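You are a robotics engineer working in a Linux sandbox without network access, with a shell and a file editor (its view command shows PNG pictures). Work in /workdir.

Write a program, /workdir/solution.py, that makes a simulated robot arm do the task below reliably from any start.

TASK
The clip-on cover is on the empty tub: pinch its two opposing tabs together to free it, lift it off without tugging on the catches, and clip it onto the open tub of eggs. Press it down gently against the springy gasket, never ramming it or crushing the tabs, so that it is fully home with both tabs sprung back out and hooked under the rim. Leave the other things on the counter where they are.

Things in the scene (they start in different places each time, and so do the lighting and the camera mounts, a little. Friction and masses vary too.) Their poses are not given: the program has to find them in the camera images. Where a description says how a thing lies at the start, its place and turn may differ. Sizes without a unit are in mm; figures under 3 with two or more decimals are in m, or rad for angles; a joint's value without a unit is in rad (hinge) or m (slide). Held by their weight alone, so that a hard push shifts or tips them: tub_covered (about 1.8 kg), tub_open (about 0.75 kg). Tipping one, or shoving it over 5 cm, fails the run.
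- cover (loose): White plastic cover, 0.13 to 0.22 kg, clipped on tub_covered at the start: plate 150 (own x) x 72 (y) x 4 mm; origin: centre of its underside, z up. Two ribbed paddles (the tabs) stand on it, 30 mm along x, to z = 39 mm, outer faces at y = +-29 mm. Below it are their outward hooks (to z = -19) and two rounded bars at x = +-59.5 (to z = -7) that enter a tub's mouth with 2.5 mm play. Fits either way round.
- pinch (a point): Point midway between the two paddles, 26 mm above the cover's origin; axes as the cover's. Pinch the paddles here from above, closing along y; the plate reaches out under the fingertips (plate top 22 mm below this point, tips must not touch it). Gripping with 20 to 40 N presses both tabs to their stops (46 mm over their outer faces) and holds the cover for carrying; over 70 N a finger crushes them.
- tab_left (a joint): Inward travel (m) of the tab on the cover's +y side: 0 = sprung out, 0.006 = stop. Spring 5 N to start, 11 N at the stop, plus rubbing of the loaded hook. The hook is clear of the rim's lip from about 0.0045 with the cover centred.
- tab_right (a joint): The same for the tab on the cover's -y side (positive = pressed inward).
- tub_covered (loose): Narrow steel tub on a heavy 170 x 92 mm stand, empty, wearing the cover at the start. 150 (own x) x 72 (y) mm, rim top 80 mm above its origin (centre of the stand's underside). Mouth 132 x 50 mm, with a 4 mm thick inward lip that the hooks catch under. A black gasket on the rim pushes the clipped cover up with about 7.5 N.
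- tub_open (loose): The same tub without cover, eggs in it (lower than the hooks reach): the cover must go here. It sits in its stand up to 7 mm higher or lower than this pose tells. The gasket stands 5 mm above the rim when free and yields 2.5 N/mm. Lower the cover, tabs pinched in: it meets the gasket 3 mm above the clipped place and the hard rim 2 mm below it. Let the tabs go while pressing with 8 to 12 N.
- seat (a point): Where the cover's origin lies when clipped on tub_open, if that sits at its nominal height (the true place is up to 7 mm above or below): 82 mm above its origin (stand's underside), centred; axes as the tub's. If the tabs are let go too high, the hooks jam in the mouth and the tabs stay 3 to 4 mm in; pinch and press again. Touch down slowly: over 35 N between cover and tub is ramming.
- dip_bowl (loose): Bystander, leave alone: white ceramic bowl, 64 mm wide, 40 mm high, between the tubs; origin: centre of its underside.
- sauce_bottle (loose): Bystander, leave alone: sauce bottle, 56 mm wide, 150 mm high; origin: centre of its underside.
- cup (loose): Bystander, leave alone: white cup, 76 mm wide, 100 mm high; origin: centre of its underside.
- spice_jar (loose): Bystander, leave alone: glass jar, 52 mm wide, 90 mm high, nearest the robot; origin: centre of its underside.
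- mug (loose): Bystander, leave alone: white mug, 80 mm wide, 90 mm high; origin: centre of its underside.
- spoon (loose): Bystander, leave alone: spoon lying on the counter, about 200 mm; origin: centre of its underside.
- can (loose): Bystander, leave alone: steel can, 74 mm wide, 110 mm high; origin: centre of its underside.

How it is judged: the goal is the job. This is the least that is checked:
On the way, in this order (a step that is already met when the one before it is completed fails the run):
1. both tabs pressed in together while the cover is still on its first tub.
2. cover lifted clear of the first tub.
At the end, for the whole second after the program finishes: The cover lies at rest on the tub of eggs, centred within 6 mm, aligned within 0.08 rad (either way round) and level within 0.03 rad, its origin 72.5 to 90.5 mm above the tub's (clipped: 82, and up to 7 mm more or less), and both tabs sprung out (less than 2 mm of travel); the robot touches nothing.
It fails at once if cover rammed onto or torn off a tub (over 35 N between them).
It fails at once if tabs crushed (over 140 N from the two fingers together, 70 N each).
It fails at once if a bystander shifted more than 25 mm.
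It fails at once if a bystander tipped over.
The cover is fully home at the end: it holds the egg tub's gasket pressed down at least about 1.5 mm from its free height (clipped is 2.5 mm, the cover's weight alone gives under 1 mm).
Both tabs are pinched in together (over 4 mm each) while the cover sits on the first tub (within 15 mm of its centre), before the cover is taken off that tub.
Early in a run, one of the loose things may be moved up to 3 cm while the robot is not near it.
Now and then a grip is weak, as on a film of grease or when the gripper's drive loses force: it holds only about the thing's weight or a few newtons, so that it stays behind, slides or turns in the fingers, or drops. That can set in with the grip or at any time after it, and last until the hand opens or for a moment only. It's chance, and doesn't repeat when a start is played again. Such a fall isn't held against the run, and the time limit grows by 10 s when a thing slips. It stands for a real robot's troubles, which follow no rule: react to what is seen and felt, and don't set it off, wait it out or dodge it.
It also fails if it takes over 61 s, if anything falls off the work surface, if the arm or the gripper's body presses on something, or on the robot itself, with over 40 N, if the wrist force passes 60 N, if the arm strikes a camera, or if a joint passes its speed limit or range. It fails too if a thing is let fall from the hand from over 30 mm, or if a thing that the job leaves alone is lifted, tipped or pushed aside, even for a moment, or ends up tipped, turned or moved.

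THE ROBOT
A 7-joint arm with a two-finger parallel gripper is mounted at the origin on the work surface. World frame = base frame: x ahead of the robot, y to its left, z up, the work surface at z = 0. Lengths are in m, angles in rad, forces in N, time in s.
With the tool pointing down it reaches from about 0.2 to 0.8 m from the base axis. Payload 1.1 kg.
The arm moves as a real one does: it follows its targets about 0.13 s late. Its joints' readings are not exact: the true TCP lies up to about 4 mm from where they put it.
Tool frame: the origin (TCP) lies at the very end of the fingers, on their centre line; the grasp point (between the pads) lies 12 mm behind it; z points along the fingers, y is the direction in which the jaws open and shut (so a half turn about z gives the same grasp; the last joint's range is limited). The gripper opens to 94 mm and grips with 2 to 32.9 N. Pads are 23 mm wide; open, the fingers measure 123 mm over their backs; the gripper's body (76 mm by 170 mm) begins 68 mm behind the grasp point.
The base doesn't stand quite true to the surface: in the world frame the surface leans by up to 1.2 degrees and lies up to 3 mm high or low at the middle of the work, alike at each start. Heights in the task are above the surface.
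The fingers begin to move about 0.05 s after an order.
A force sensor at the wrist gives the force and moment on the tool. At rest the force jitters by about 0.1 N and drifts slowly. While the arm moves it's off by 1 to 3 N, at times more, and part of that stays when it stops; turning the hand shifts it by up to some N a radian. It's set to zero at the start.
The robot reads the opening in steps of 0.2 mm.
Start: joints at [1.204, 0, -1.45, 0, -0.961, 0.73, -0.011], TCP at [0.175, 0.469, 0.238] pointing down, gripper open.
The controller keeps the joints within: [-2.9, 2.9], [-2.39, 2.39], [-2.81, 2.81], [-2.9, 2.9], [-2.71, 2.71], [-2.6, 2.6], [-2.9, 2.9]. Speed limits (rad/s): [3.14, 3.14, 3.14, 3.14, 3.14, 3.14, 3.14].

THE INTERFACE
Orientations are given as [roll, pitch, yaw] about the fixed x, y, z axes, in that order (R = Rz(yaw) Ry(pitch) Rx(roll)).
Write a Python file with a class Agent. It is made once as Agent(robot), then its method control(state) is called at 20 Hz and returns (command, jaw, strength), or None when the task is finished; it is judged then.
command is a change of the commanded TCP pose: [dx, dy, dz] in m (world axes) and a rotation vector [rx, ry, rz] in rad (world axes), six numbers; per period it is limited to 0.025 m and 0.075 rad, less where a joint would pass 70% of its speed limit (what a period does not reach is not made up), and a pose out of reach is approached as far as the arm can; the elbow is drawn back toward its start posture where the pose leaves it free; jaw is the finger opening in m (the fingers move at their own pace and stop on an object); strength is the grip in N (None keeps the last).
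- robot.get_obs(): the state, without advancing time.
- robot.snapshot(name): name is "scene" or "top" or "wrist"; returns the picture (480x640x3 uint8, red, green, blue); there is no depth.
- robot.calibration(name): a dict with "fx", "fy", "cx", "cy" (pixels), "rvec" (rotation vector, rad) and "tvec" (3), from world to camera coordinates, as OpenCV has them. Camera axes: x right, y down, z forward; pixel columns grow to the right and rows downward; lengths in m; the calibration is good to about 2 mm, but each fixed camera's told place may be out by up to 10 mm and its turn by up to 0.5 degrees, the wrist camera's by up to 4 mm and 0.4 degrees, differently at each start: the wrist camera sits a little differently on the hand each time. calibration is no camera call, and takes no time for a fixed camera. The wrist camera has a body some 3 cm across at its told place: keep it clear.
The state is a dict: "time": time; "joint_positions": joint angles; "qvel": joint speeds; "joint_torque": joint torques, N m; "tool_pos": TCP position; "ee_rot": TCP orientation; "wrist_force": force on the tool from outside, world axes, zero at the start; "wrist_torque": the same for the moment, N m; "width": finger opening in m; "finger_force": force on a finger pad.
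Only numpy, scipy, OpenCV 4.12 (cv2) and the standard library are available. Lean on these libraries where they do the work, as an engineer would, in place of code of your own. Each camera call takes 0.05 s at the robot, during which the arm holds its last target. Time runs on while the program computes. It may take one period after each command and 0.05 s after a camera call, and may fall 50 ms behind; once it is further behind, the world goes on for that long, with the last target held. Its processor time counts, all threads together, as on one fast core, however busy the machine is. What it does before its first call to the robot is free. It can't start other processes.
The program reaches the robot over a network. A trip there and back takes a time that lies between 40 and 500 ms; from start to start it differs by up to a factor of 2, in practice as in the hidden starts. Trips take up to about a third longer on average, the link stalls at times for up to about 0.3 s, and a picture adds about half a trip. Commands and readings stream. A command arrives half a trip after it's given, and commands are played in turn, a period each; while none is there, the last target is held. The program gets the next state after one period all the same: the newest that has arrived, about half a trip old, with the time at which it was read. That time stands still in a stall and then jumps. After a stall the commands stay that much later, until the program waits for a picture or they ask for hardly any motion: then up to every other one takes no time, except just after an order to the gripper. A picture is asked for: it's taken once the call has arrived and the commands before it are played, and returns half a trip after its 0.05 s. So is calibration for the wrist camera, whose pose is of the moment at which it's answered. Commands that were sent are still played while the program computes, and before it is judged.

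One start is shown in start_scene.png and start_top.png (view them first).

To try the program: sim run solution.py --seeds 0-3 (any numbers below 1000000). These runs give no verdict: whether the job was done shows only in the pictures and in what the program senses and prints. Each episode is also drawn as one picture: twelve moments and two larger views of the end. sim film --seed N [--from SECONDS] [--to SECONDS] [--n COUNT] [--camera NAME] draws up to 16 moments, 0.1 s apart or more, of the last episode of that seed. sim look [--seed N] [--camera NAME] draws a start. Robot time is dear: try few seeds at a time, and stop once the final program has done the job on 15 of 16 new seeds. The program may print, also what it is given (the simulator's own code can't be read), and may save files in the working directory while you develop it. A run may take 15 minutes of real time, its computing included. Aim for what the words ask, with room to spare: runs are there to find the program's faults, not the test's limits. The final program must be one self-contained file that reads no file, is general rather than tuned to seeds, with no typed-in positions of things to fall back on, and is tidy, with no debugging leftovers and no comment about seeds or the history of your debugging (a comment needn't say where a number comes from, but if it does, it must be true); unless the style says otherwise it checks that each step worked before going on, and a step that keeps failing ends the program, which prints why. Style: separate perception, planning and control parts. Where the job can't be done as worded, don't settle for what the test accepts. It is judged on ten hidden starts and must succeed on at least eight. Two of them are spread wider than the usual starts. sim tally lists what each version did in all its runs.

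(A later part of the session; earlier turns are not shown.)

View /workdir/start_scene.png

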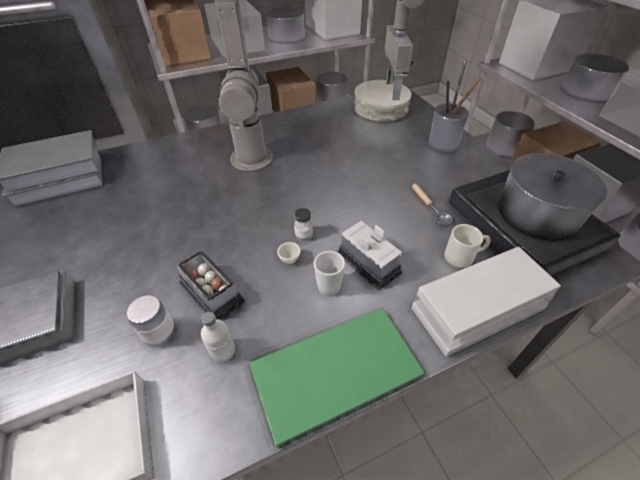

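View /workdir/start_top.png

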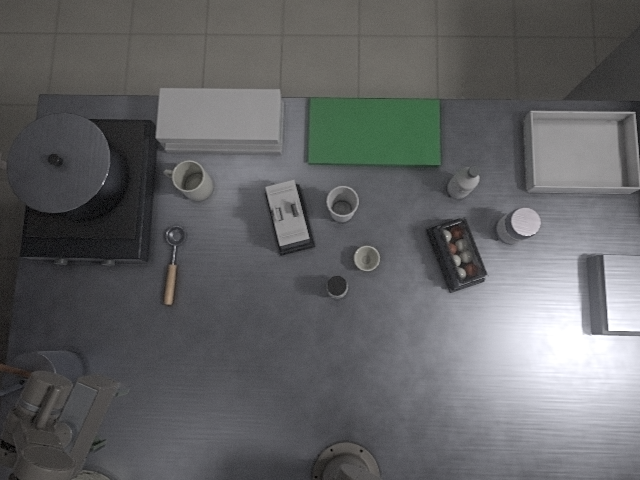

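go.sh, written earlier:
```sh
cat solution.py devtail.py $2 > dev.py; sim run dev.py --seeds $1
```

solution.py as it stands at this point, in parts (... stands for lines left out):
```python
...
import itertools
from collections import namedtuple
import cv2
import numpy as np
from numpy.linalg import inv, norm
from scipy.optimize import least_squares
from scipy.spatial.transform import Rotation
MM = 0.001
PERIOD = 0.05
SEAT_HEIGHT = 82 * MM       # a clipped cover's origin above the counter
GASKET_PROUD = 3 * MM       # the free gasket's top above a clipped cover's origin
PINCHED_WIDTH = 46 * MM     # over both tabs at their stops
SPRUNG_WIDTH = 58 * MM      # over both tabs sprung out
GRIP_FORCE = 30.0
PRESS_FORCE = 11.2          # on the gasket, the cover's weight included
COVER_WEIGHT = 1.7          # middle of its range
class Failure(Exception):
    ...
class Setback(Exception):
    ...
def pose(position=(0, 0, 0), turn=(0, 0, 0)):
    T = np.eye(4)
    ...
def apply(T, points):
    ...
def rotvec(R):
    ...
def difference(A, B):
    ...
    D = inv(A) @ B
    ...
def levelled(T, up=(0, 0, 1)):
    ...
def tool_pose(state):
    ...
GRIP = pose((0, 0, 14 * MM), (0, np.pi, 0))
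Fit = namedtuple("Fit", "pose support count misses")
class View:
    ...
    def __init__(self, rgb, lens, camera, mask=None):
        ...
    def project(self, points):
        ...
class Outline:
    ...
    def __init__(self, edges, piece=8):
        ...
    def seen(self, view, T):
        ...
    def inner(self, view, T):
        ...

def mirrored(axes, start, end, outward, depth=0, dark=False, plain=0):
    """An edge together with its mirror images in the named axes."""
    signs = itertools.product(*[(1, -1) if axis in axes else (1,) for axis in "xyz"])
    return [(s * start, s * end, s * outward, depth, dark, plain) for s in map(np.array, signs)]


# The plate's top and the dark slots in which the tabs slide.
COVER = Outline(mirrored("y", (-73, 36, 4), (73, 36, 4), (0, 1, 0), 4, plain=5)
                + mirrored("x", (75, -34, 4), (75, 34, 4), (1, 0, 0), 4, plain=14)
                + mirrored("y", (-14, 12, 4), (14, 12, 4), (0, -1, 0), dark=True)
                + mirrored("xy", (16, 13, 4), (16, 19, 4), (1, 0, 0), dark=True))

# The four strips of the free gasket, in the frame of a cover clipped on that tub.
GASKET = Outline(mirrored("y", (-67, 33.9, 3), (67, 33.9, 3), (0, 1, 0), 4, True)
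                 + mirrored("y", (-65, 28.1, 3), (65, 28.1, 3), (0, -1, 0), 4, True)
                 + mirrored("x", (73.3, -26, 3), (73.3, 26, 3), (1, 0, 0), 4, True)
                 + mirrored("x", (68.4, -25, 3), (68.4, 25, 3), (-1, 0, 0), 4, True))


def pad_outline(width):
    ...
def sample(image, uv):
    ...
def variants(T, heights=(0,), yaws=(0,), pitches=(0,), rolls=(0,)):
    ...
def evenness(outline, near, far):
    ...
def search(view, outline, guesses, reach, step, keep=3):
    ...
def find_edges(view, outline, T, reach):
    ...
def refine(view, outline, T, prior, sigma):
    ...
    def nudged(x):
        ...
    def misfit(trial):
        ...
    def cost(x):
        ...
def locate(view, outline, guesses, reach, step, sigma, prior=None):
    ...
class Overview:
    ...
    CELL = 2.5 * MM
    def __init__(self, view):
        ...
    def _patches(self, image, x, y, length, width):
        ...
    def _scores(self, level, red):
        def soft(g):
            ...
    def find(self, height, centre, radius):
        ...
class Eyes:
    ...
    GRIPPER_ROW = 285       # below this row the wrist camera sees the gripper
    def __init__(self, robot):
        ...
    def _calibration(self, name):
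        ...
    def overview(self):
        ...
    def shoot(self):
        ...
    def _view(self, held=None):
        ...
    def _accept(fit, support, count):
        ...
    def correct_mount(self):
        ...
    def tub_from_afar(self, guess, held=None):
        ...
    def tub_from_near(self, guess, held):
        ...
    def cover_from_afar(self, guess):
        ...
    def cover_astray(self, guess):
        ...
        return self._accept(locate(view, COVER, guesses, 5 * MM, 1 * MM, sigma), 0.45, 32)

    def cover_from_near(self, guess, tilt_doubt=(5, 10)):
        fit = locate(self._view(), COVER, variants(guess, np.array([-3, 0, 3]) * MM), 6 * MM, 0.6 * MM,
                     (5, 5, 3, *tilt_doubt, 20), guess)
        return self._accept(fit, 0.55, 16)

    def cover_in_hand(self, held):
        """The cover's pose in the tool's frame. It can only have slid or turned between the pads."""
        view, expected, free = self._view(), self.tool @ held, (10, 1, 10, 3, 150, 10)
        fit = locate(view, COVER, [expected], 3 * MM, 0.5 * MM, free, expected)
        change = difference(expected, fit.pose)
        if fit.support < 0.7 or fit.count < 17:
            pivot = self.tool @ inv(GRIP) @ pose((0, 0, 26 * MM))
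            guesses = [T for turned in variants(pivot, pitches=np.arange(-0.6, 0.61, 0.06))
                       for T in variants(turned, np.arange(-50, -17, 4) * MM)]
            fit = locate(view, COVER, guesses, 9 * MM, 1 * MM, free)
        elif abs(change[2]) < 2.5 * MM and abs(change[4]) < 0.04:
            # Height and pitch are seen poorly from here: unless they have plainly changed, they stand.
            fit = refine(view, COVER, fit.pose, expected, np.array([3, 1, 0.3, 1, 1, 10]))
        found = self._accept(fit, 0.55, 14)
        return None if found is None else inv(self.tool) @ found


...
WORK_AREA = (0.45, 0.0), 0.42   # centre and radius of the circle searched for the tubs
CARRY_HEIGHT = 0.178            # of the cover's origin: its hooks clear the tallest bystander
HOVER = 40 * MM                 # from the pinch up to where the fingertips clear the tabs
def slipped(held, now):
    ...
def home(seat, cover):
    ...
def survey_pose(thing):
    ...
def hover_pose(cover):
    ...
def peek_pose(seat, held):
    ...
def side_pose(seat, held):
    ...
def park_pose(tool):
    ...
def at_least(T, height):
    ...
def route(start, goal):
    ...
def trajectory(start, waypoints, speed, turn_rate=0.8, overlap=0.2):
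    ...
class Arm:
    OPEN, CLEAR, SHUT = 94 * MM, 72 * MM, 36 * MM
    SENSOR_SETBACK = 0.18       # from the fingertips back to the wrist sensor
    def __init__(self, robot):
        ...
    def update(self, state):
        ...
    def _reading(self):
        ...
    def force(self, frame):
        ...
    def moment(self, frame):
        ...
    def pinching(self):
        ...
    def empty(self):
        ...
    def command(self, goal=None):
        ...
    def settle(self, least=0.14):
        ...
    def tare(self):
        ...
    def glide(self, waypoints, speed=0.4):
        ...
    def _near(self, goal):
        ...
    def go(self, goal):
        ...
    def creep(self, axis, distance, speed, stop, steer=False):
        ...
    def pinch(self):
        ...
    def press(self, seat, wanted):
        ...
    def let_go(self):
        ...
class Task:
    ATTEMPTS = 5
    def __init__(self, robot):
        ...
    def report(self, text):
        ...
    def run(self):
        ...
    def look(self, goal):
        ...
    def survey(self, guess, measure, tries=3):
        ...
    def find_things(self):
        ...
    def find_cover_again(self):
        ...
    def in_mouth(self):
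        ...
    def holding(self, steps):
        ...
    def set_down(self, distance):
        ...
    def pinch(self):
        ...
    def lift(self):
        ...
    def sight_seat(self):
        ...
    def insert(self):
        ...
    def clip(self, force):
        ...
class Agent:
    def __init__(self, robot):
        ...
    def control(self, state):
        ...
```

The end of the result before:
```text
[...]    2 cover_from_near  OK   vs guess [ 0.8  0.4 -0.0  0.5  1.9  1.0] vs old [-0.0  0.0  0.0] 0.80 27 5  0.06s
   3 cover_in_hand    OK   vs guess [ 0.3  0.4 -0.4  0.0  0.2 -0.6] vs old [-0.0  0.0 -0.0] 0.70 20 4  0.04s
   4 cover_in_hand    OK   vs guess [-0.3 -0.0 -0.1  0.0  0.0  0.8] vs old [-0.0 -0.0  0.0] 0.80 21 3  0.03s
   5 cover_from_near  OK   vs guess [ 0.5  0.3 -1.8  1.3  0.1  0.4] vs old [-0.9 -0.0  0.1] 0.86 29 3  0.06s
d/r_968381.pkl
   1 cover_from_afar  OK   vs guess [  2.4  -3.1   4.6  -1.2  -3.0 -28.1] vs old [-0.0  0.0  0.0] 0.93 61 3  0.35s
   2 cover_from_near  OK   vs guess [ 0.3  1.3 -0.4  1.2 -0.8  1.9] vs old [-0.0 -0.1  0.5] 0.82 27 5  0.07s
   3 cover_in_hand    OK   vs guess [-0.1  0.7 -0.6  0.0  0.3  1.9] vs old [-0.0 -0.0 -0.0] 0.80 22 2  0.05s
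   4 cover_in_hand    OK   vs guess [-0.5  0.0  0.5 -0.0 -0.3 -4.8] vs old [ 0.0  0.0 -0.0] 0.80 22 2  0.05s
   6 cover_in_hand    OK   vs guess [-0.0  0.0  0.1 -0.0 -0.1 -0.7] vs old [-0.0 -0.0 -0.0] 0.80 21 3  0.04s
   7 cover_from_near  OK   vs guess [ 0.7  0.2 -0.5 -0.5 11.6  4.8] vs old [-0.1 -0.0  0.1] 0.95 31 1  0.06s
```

```bash
cd /workdir; cat > resid.py <<'E'
import sys,pickle,glob,collections
from solution import *
last=[None]; acc=Eyes._accept
def a2(f,*a): last[0]=f; return acc(f,*a)
Eyes._accept=staticmethod(a2)
R=collections.defaultdict(list)
for f in sorted(glob.glob('d/r_*')):
    L=pickle.load(open(f,'rb'))
    for n,j,a,m,r in L['fits']:
        if n in('correct_mount','cover_astray') or r is None: continue
        e=Eyes.__new__(Eyes); e.rgb,e.tool,e.width,e.lens=L['shots'][j]; e.mount=m
        if n=='cover_from_afar': a=a[:1]
        getattr(e,n)(*a); T=last[0].pose; M=GASKET if n[0]=='t' else COVER; v=e._view(a[1] if n[0]=='t' and len(a)>1 else None)
        p,uv,nn,found,vis=find_edges(v,M,T,2.5); res=np.full(len(found),np.nan); res[found]=np.sum((uv-v.project(apply(T,p)))*nn,1)
        for i in np.flatnonzero(vis):
            k=int(M.outward[i,1]!=0); R[n,'xy'[k],round(M.centre[i,k]*1000,1)].append(res[i])
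for k in sorted(R): r=np.array(R[k]); print(*k,len(r),'none %.2f med %.2f out %.2f'%(np.isnan(r).mean(),np.nanmedian(r),(np.abs(r)>.8).mean()))
E
OMP_NUM_THREADS=1 python3 resid.py
```

```text
cover_from_afar x -75.0 64 none 0.00 med -0.03 out 0.03
cover_from_afar x -16.0 16 none 0.00 med 0.29 out 0.00
cover_from_afar x 16.0 16 none 0.00 med 0.03 out 0.00
cover_from_afar x 75.0 64 none 0.00 med 0.02 out 0.00
cover_from_afar y -36.0 144 none 0.05 med -0.02 out 0.03
cover_from_afar y -12.0 32 none 0.00 med -0.18 out 0.00
cover_from_afar y 12.0 32 none 0.00 med -0.12 out 0.00
cover_from_afar y 36.0 144 none 0.06 med -0.03 out 0.01
cover_from_near x 16.0 34 none 0.00 med -0.62 out 0.41
cover_from_near x 75.0 136 none 0.00 med 0.02 out 0.04
cover_from_near y -36.0 147 none 0.02 med -0.03 out 0.04
cover_from_near y -12.0 28 none 0.00 med -0.17 out 0.07
cover_from_near y 12.0 28 none 0.00 med -0.16 out 0.04
cover_from_near y 36.0 147 none 0.00 med -0.03 out 0.03
cover_in_hand x 16.0 13 none 0.31 med -1.63 out 0.54
cover_in_hand x 75.0 144 none 0.00 med 0.01 out 0.06
cover_in_hand y -36.0 120 none 0.00 med -0.02 out 0.04
cover_in_hand y 36.0 119 none 0.02 med -0.03 out 0.03
tub_from_afar x -73.3 54 none 0.00 med -0.19 out 0.11
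tub_from_afar x -68.4 54 none 0.00 med 0.25 out 0.26
tub_from_afar x 68.4 54 none 0.00 med 0.15 out 0.00
tub_from_afar x 73.3 46 none 0.00 med -0.08 out 0.02
tub_from_afar y -33.9 168 none 0.01 med 0.19 out 0.01
tub_from_afar y -28.1 159 none 0.00 med 0.02 out 0.00
tub_from_afar y 28.1 159 none 0.00 med -0.02 out 0.00
tub_from_afar y 33.9 168 none 0.00 med 0.12 out 0.04
tub_from_near x 68.4 48 none 0.00 med 0.25 out 0.00
tub_from_near x 73.3 48 none 0.00 med 0.14 out 0.00
tub_from_near y -33.9 20 none 0.00 med 0.06 out 0.00
tub_from_near y -28.1 18 none 0.00 med 0.25 out 0.00
tub_from_near y 28.1 17 none 0.00 med 0.15 out 0.00
tub_from_near y 33.9 20 none 0.00 med 0.06 out 0.00
```

```bash
cd /workdir; python3 - <<'E'
s=open('solution.py').read()
a=s.index("# The plate's top and"); b=s.index("# The four strips")
s=s[:a]+'''PLATE_EDGES = (mirrored("y", (-73, 36, 4), (73, 36, 4), (0, 1, 0), 4, plain=5)
               + mirrored("x", (75, -34, 4), (75, 34, 4), (1, 0, 0), 4, plain=14))
SLOT_EDGES = (mirrored("y", (-14, 12, 4), (14, 12, 4), (0, -1, 0), dark=True)
              + mirrored("xy", (15.8, 13, 4), (15.8, 19, 4), (1, 0, 0), dark=True))

# The cover's top, without and with the dark slots in which the tabs slide.
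PLATE, COVER = Outline(PLATE_EDGES), Outline(PLATE_EDGES + SLOT_EDGES)

'''+s[b:]
a=s.index("    def cover_in_hand"); b=s.index("# -----",a)
s=s[:a]+s[a:b].replace("COVER","PLATE")+s[b:]
open('solution.py','w').write(s)
E
sh go.sh 6-11 | grep -v drawn
```

```text
seed 6: ran (23.17 s, 0.99 s of it while the program computed)
  peaks (forces smoothed over 0.04 s; joint_speed as a share of its limit): {'wrist_N': 9.36, 'joint_speed': 0.34}
  printed:
       mount True [ 0.1 -0.7 -3.3 -0.  -0.  -1.3]
       tub_from_afar OK [ 616.  -288.7   94.9   -0.2   -0.4 -158.1] 0.96 89
       cover_from_afar OK [ 474.5   99.6   83.9    3.9  -13.7 -117.5] 0.86 57
      6.5 s  both tubs found
       cover_from_near OK [ 475.    99.7   83.     3.3  -13.  -118.1] 0.95 31
     10.3 s  tabs pinched
       cover_in_hand OK [-0.  -0.3 -0.6  0.9  1.8 -0.7] 0.93 21
     11.8 s  cover lifted
       cover_in_hand OK [ 0.  -0.  -1.2  0.9  2.1 -1.3] 0.88 20
       tub_from_near OK [ 616.1 -288.1   94.4    3.8  -12.8 -157.5] 1.00 20
     19.8 s  pressing with 10.7 N
       cover_from_near OK [ 616.6 -288.9   93.4    3.9  -13.  -154.3] 0.80 27
     21.7 s  done: the cover is clipped on the egg tub
    log d/r_1525872.pkl
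seed 7: ran (22.78 s, 1.27 s of it while the program computed)
  peaks (forces smoothed over 0.04 s; joint_speed as a share of its limit): {'wrist_N': 9.23, 'joint_speed': 0.24}
  printed:
       mount True [ 0.2  1.6 -1.3 -0.  -0.  -1. ]
       tub_from_afar OK [646.  201.9  82.6  -0.1   0.2 286.7] 0.94 83
       tub_from_afar OK [631.7 194.6  82.7  -0.2  -0.6 287. ] 1.00 90
       cover_from_afar OK [ 416.9 -147.7   85.9   -5.    -1.5 -251.1] 0.93 60
      6.4 s  both tubs found
       cover_from_near OK [ 418.  -146.8   86.4   -4.3    1.5 -249.1] 0.90 29
     10.3 s  tabs pinched
       cover_in_hand OK [ 0.2 -0.2 -1.   0.5  1.7  0.9] 0.93 21
     11.8 s  cover lifted
       cover_in_hand OK [ 0.1 -0.3 -1.4  0.5  1.8  0.6] 1.00 22
       tub_from_near OK [632.  195.4  83.2  -2.9   3.6 288.1] 0.92 19
     19.6 s  pressing with 10.6 N
       cover_from_near OK [632.8 195.   81.7  -3.4   6.6 288.7] 0.80 30
     21.3 s  done: the cover is clipped on the egg tub
    log d/r_1360109.pkl
seed 8: ran (22.94 s, 0.97 s of it while the program computed)
  peaks (forces smoothed over 0.04 s; joint_speed as a share of its limit): {'wrist_N': 8.75, 'joint_speed': 0.36}
  printed:
       mount True [ 1.2  1.9 -1.   0.  -0.   1.4]
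       tub_from_afar OK [ 553.8 -220.9   83.9    0.5   -0.5 -121.4] 0.88 87
       cover_from_afar OK [492.5 245.9  82.4  -2.6   1.9 252. ] 0.91 59
      6.3 s  both tubs found
       cover_from_near OK [491.7 246.9  81.7  -3.5   1.8 253.2] 0.90 27
     10.2 s  tabs pinched
       cover_in_hand OK [ 0.3 -0.7 -0.6  0.1  1.6  2.1] 0.93 21
     11.9 s  cover lifted
       cover_in_hand OK [ 0.4 -0.7 -0.4  0.1  1.5  1.6] 0.93 21
       tub_from_near OK [ 554.  -219.8   84.3   -3.9    0.4 -119.5] 1.00 20
     19.8 s  pressing with 10.7 N
       cover_from_near OK [ 554.9 -220.4   83.2   -5.1    9.2 -119.7] 0.80 26
     21.4 s  done: the cover is clipped on the egg tub
    log d/r_1449395.pkl
seed 9: ran (21.61 s, 1.0 s of it while the program computed)
  peaks (forces smoothed over 0.04 s; joint_speed as a share of its limit): {'wrist_N': 9.48, 'joint_speed': 0.24}
  printed:
       mount True [-0.3 -1.2 -1.7 -0.   0.  -0.4]
       tub_from_afar OK [670.3 217.5  87.8  -0.5  -1.  370. ] 0.91 83
       cover_from_afar OK [ 589.  -208.9   86.8    0.6    0.4  243.9] 0.93 61
      5.3 s  both tubs found
       cover_from_near OK [ 588.8 -208.    86.7    1.8    2.5  245.5] 0.80 30
      8.9 s  tabs pinched
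       cover_in_hand OK [-0.8 -0.2 -0.9 -0.3  1.9 -0.4] 0.88 21
     10.3 s  cover lifted
       cover_in_hand OK [-0.8 -0.3 -1.2 -0.3  2.  -1.3] 0.88 21
       tub_from_near OK [669.3 218.1  89.4   2.    2.3 373.3] 1.00 20
     18.4 s  pressing with 10.6 N
       cover_from_near OK [669.7 218.3  87.2   1.2   5.9 375. ] 0.70 29
     20.1 s  done: the cover is clipped on the egg tub
    log d/r_1220498.pkl
seed 10: ran (23.54 s, 1.19 s of it while the program computed)
  peaks (forces smoothed over 0.04 s; joint_speed as a share of its limit): {'wrist_N': 9.37, 'joint_speed': 0.45}
  printed:
       mount True [ 2.6  3.1  1.9 -0.  -0.  -1.2]
       tub_from_afar OK [ 517.  -226.2   91.9   -0.6   -0.2  302.7] 0.92 85
       tub_from_afar OK [ 516.9 -226.1   91.8   -1.    -0.7  302.2] 1.00 90
       cover_from_afar OK [ 587.1  145.6   84.1   -0.9  -17.1 -321.4] 0.90 60
      7.5 s  both tubs found
       cover_from_near OK [ 586.4  145.7   82.2   -1.9  -14.8 -321. ] 0.89 26
     11.3 s  tabs pinched
       cover_in_hand OK [-0.2 -0.4 -0.3  0.6  1.6  4.4] 0.79 19
     12.7 s  cover lifted
       cover_in_hand OK [-0.3 -0.1 -0.5  0.6  1.7  2.7] 0.88 21
       tub_from_near OK [ 517.1 -225.9   90.8  -10.1  -10.9  301.8] 1.00 20
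     20.3 s  pressing with 10.8 N
       cover_from_near OK [ 516.7 -227.6   90.2   -9.2   -3.2  301.5] 0.90 29
     22.0 s  done: the cover is clipped on the egg tub
    log d/r_1706661.pkl
seed 11: ran (22.15 s, 1.02 s of it while the program computed)
  peaks (forces smoothed over 0.04 s; joint_speed as a share of its limit): {'wrist_N': 9.27, 'joint_speed': 0.35}
  printed:
       mount True [ 2.6 -0.3 -0.6  0.  -0.   0.7]
       tub_from_afar OK [ 533.2 -234.3   82.9    0.2   -0.9 -337.5] 0.96 89
       cover_from_afar OK [ 543.9  152.7   81.5   -5.5   -9.6 -429.6] 0.91 60
      6.3 s  both tubs found
       cover_from_near OK [ 543.5  153.8   80.2   -5.5  -13.9 -432. ] 0.94 27
     10.0 s  tabs pinched
       cover_in_hand OK [ 0.6 -0.6 -0.6  0.2  1.5 -4.9] 0.93 21
     11.4 s  cover lifted
       cover_in_hand OK [ 0.5 -1.  -0.3  0.2  1.3  2.2] 0.93 21
       tub_from_near OK [ 533.8 -233.1   83.4   -6.8  -13.2 -336.1] 1.00 21
     18.9 s  pressing with 10.7 N
       cover_from_near OK [ 533.3 -234.2   83.3   -7.6   -2.  -336.7] 0.94 27
     20.6 s  done: the cover is clipped on the egg tub
    log d/r_1666998.pkl
6 run
```

```bash
cd /workdir; cat > sab.py <<'E'
_S={}
def _since(t,text):
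    ts=[a for a,b in LOG['notes'] if text in b]
    return t-ts[0] if ts else -1
def SABOTAGE(agent,st,r):
    task=agent.task; t=st['time']; cmd,jaw,f=r
    if MODE=='drop':
        d=_since(t,EVENT)
        if d>DELAY and 't' not in _S: _S['t']=t; print('   >>> drop at',t,st['tool_pos']*1000)
        if 't' in _S and t<_S['t']+.45: jaw=.064
    if MODE=='weak':
        if _since(t,EVENT)>DELAY and 'over' not in _S:
            if 't' not in _S: _S['t']=t; print('   >>> weak at',t,st['tool_pos']*1000)
            f=FORCE
            if jaw>.06: _S['over']=1
    return cmd,jaw,f
if MODE=='bias':
    _tn=Eyes.tub_from_near
    def _tn2(self,g,h):
        r=_tn(self,g@pose((0,-.0028*_S.get('b',0),0)),h); _S['b']=1
        return None if r is None else r@pose((0,.0028,0))
    Eyes.tub_from_near=_tn2
if MODE=='early':
    _pr=Arm.press
    def _pr2(self,seat,w):
        n=_S.get('n',0); _S['n']=n+1
        return _pr(self,seat,w if n else 4.5)
    Arm.press=_pr2
E
cat > sab.sh <<'E'
# seeds mode event delay force
(echo "MODE='$2'; EVENT='$3'; DELAY=${4:-0}; FORCE=${5:-3}"; cat sab.py) > sabx.py; echo "=== $*"; sh go.sh $1 sabx.py | grep -v "peaks (x"
E
sh sab.sh 12 drop lifted 1.0; sh sab.sh 13 weak lifted 0.5 3; sh sab.sh 14 bias; sh sab.sh 15 early
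```

```text
=== 12 drop lifted 1.0
seed 12: ran (34.34 s, 1.52 s of it while the program computed)
  peaks (forces smoothed over 0.04 s; joint_speed as a share of its limit): {'wrist_N': 10.06, 'joint_speed': 0.3}
  printed:
       mount True [-1.2  0.9 -2.6 -0.  -0.   0.2]
       tub_from_afar OK [ 550.9  260.2   80.4    0.2   -1.1 -353.5] 0.50 78
       cover_from_afar OK [ 621.6 -173.2   87.    -2.8   -7.2 -295.7] 0.98 63
      6.1 s  both tubs found
       cover_from_near OK [ 621.9 -172.9   87.    -4.5   -0.5 -294.9] 0.86 28
      9.9 s  tabs pinched
       cover_in_hand OK [-0.  -0.4 -1.   0.1  2.1  0.6] 0.88 20
     11.3 s  cover lifted
       >>> drop at 12.325 [605.  -90.2 196.6]
     13.1 s  setback: the cover slipped out of the fingers
       cover_astray OK [ 584.4  103.2   21.3   -8.4   -8.7 -660.5] 0.93 61
       cover_from_near OK [ 583.9  103.8   21.4   -5.1   -0.4 -659.1] 0.90 29
     22.3 s  tabs pinched
       cover_in_hand OK [-0.1 -0.2 -1.1  0.3  1.9 -1. ] 0.93 21
     23.7 s  cover lifted
       cover_in_hand OK [-0.1 -0.3 -1.4  0.4  2.   0.4] 1.00 22
       tub_from_near OK [ 550.4  260.9   81.7   -4.4   -0.7 -353.6] 1.00 20
     31.0 s  pressing with 10.7 N
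       cover_from_near OK [ 550.4  260.7   79.2   -5.8    4.1 -355.9] 0.86 28
     32.8 s  done: the cover is clipped on the egg tub
    log d/r_1890583.pkl
seed 12 drawn, picture: /workdir/pics/film_19_12.png
1 run
=== 13 weak lifted 0.5 3
seed 13: ran (35.78 s, 1.93 s of it while the program computed)
  peaks (forces smoothed over 0.04 s; joint_speed as a share of its limit): {'wrist_N': 9.98, 'joint_speed': 0.34}
  printed:
       mount True [-0.3 -1.7 -2.5 -0.   0.   0.1]
       tub_from_afar OK [ 483.5  203.5   86.2    0.4    0.8 -454.4] 0.75 82
       tub_from_afar OK [ 481.9  203.5   81.8    0.1   -0.7 -454.5] 0.96 89
       cover_from_afar OK [ 485.2 -232.2   87.1    0.4   -6.9 -221.2] 0.90 59
      7.5 s  both tubs found
       cover_from_near OK [ 485.4 -231.2   86.5    0.6   -0.8 -217.9] 0.80 29
     11.1 s  tabs pinched
       cover_in_hand OK [-0.8 -0.5 -0.7 -1.1  1.9  2.2] 0.93 21
     12.5 s  cover lifted
       >>> weak at 13.0583 [ 485.3 -230.7  161.2]
       cover_in_hand OK [-0.2  1.2 -0.8 -1.1  2.   2.6] 0.71 18
       tub_from_near OK [ 481.3  205.1   83.8    0.7   -0.6 -451.5] 1.00 20
     17.6 s  setback: the grip no longer holds the cover fit to be put on
       cover_astray OK [ 481.9  202.3  100.5 -106.7  -25.1 -465.8] 0.93 61
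       cover_from_near OK [ 481.5  203.4  101.  -114.8  -38.4 -454.4] 1.00 30
     24.9 s  tabs pinched
       cover_in_hand OK [-0.7  0.6 -1.1  0.9  2.5 -0.4] 0.88 21
     26.2 s  cover lifted
       cover_in_hand OK [-0.8  0.5 -1.5  0.9  2.9  1. ] 0.64 17
       tub_from_near OK [ 480.9  205.    83.8    0.7   -0.5 -451.1] 1.00 20
     32.6 s  pressing with 10.5 N
       cover_from_near OK [ 481.2  205.3   82.6   -0.3   -7.  -454.5] 1.00 32
     34.3 s  done: the cover is clipped on the egg tub
    log d/r_1969817.pkl
seed 13 drawn, picture: /workdir/pics/film_20_13.png
1 run
=== 14 bias
seed 14: ran (26.55 s, 1.25 s of it while the program computed)
  peaks (forces smoothed over 0.04 s; joint_speed as a share of its limit): {'wrist_N': 9.32, 'joint_speed': 0.26}
  printed:
       mount True [ 1.3 -0.  -3.5 -0.  -0.  -0.3]
       tub_from_afar OK [648.4 216.9  86.    0.   -0.1 187.2] 0.67 67
       tub_from_afar OK [647.8 216.9  85.1   0.3  -0.9 187.4] 0.83 86
       cover_from_afar OK [ 595.6 -246.1   84.9   -1.6    6.8  318.4] 0.95 62
      6.3 s  both tubs found
       cover_from_near OK [ 595.9 -245.7   85.4   -2.3    9.9  318.8] 1.00 28
      9.9 s  tabs pinched
       cover_in_hand OK [-0.8 -0.5 -0.8  0.   1.9 -3. ] 1.00 20
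     11.2 s  cover lifted
       cover_in_hand OK [-0.6 -0.7 -0.9  0.   2.  -0.9] 0.92 19
       tub_from_near OK [647.3 217.2  86.2  -3.6   9.6 187.4] 1.00 20
     16.9 s  the hooks did not enter the mouth
       cover_in_hand OK [-0.5 -0.7 -0.9  0.   2.  -0.6] 0.92 19
       tub_from_near OK [646.9 217.3  86.   -3.6   9.6 187.1] 1.00 20
     23.4 s  pressing with 10.6 N
       cover_from_near OK [646.9 217.8  84.1  -3.7   5.3 186. ] 0.94 27
     25.0 s  done: the cover is clipped on the egg tub
    log d/r_2058527.pkl
seed 14 drawn, picture: /workdir/pics/film_21_14.png
1 run
=== 15 early
seed 15: ran (31.84 s, 1.83 s of it while the program computed)
  peaks (forces smoothed over 0.04 s; joint_speed as a share of its limit): {'wrist_N': 9.62, 'joint_speed': 0.39}
  printed:
       mount True [-1.1  4.5 -3.3 -0.   0.   0.3]
       tub_from_afar OK [ 528.3 -122.8   92.3    0.    -0.9 -146.6] 0.92 88
       cover_from_afar OK [ 527.6  113.7   83.1   -0.8  -11.  -416.2] 0.93 61
      5.3 s  both tubs found
       cover_from_near OK [ 528.1  113.8   83.1   -0.8    1.6 -415. ] 0.90 31
      9.3 s  tabs pinched
       cover_in_hand OK [-0.  -0.6 -0.9  0.3  1.9 -2.3] 1.00 22
     10.7 s  cover lifted
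       cover_in_hand OK [-0.1 -0.6 -0.7  0.3  1.8  2.2] 0.88 21
       tub_from_near FAIL [ 533.4 -119.9   94.2   -0.3    1.8 -145.8] 0.58 15
     12.7 s  the egg tub is not where it was seen: looking again
       tub_from_afar OK [ 548.2 -106.8   92.5   -2.     0.6 -142.6] 1.00 63
       cover_in_hand OK [-0.2 -0.6 -0.8  0.3  2.1  0.6] 1.00 22
       tub_from_near OK [ 548.6 -107.    93.1   -0.3    1.8 -142.8] 1.00 20
     20.4 s  pressing with 4.3 N
       cover_from_near OK [ 548.5 -109.3   93.    -1.6   20.  -141.6] 0.80 30
     22.0 s  setback: the tabs were not felt to spring out
       cover_astray OK [ 546.9 -109.6   91.4   -2.9    7.8 -143. ] 0.90 62
       cover_from_near OK [ 548.5 -109.9   93.5  -35.7   25.4 -141. ] 0.80 30
     27.5 s  tabs pinched
     28.6 s  pressing with 9.1 N
       cover_from_near OK [ 548.4 -109.8   92.1   -1.2   21.2 -140.4] 0.80 29
     30.3 s  done: the cover is clipped on the egg tub
    log d/r_2104491.pkl
seed 15 drawn, picture: /workdir/pics/film_22_15.png
1 run
```

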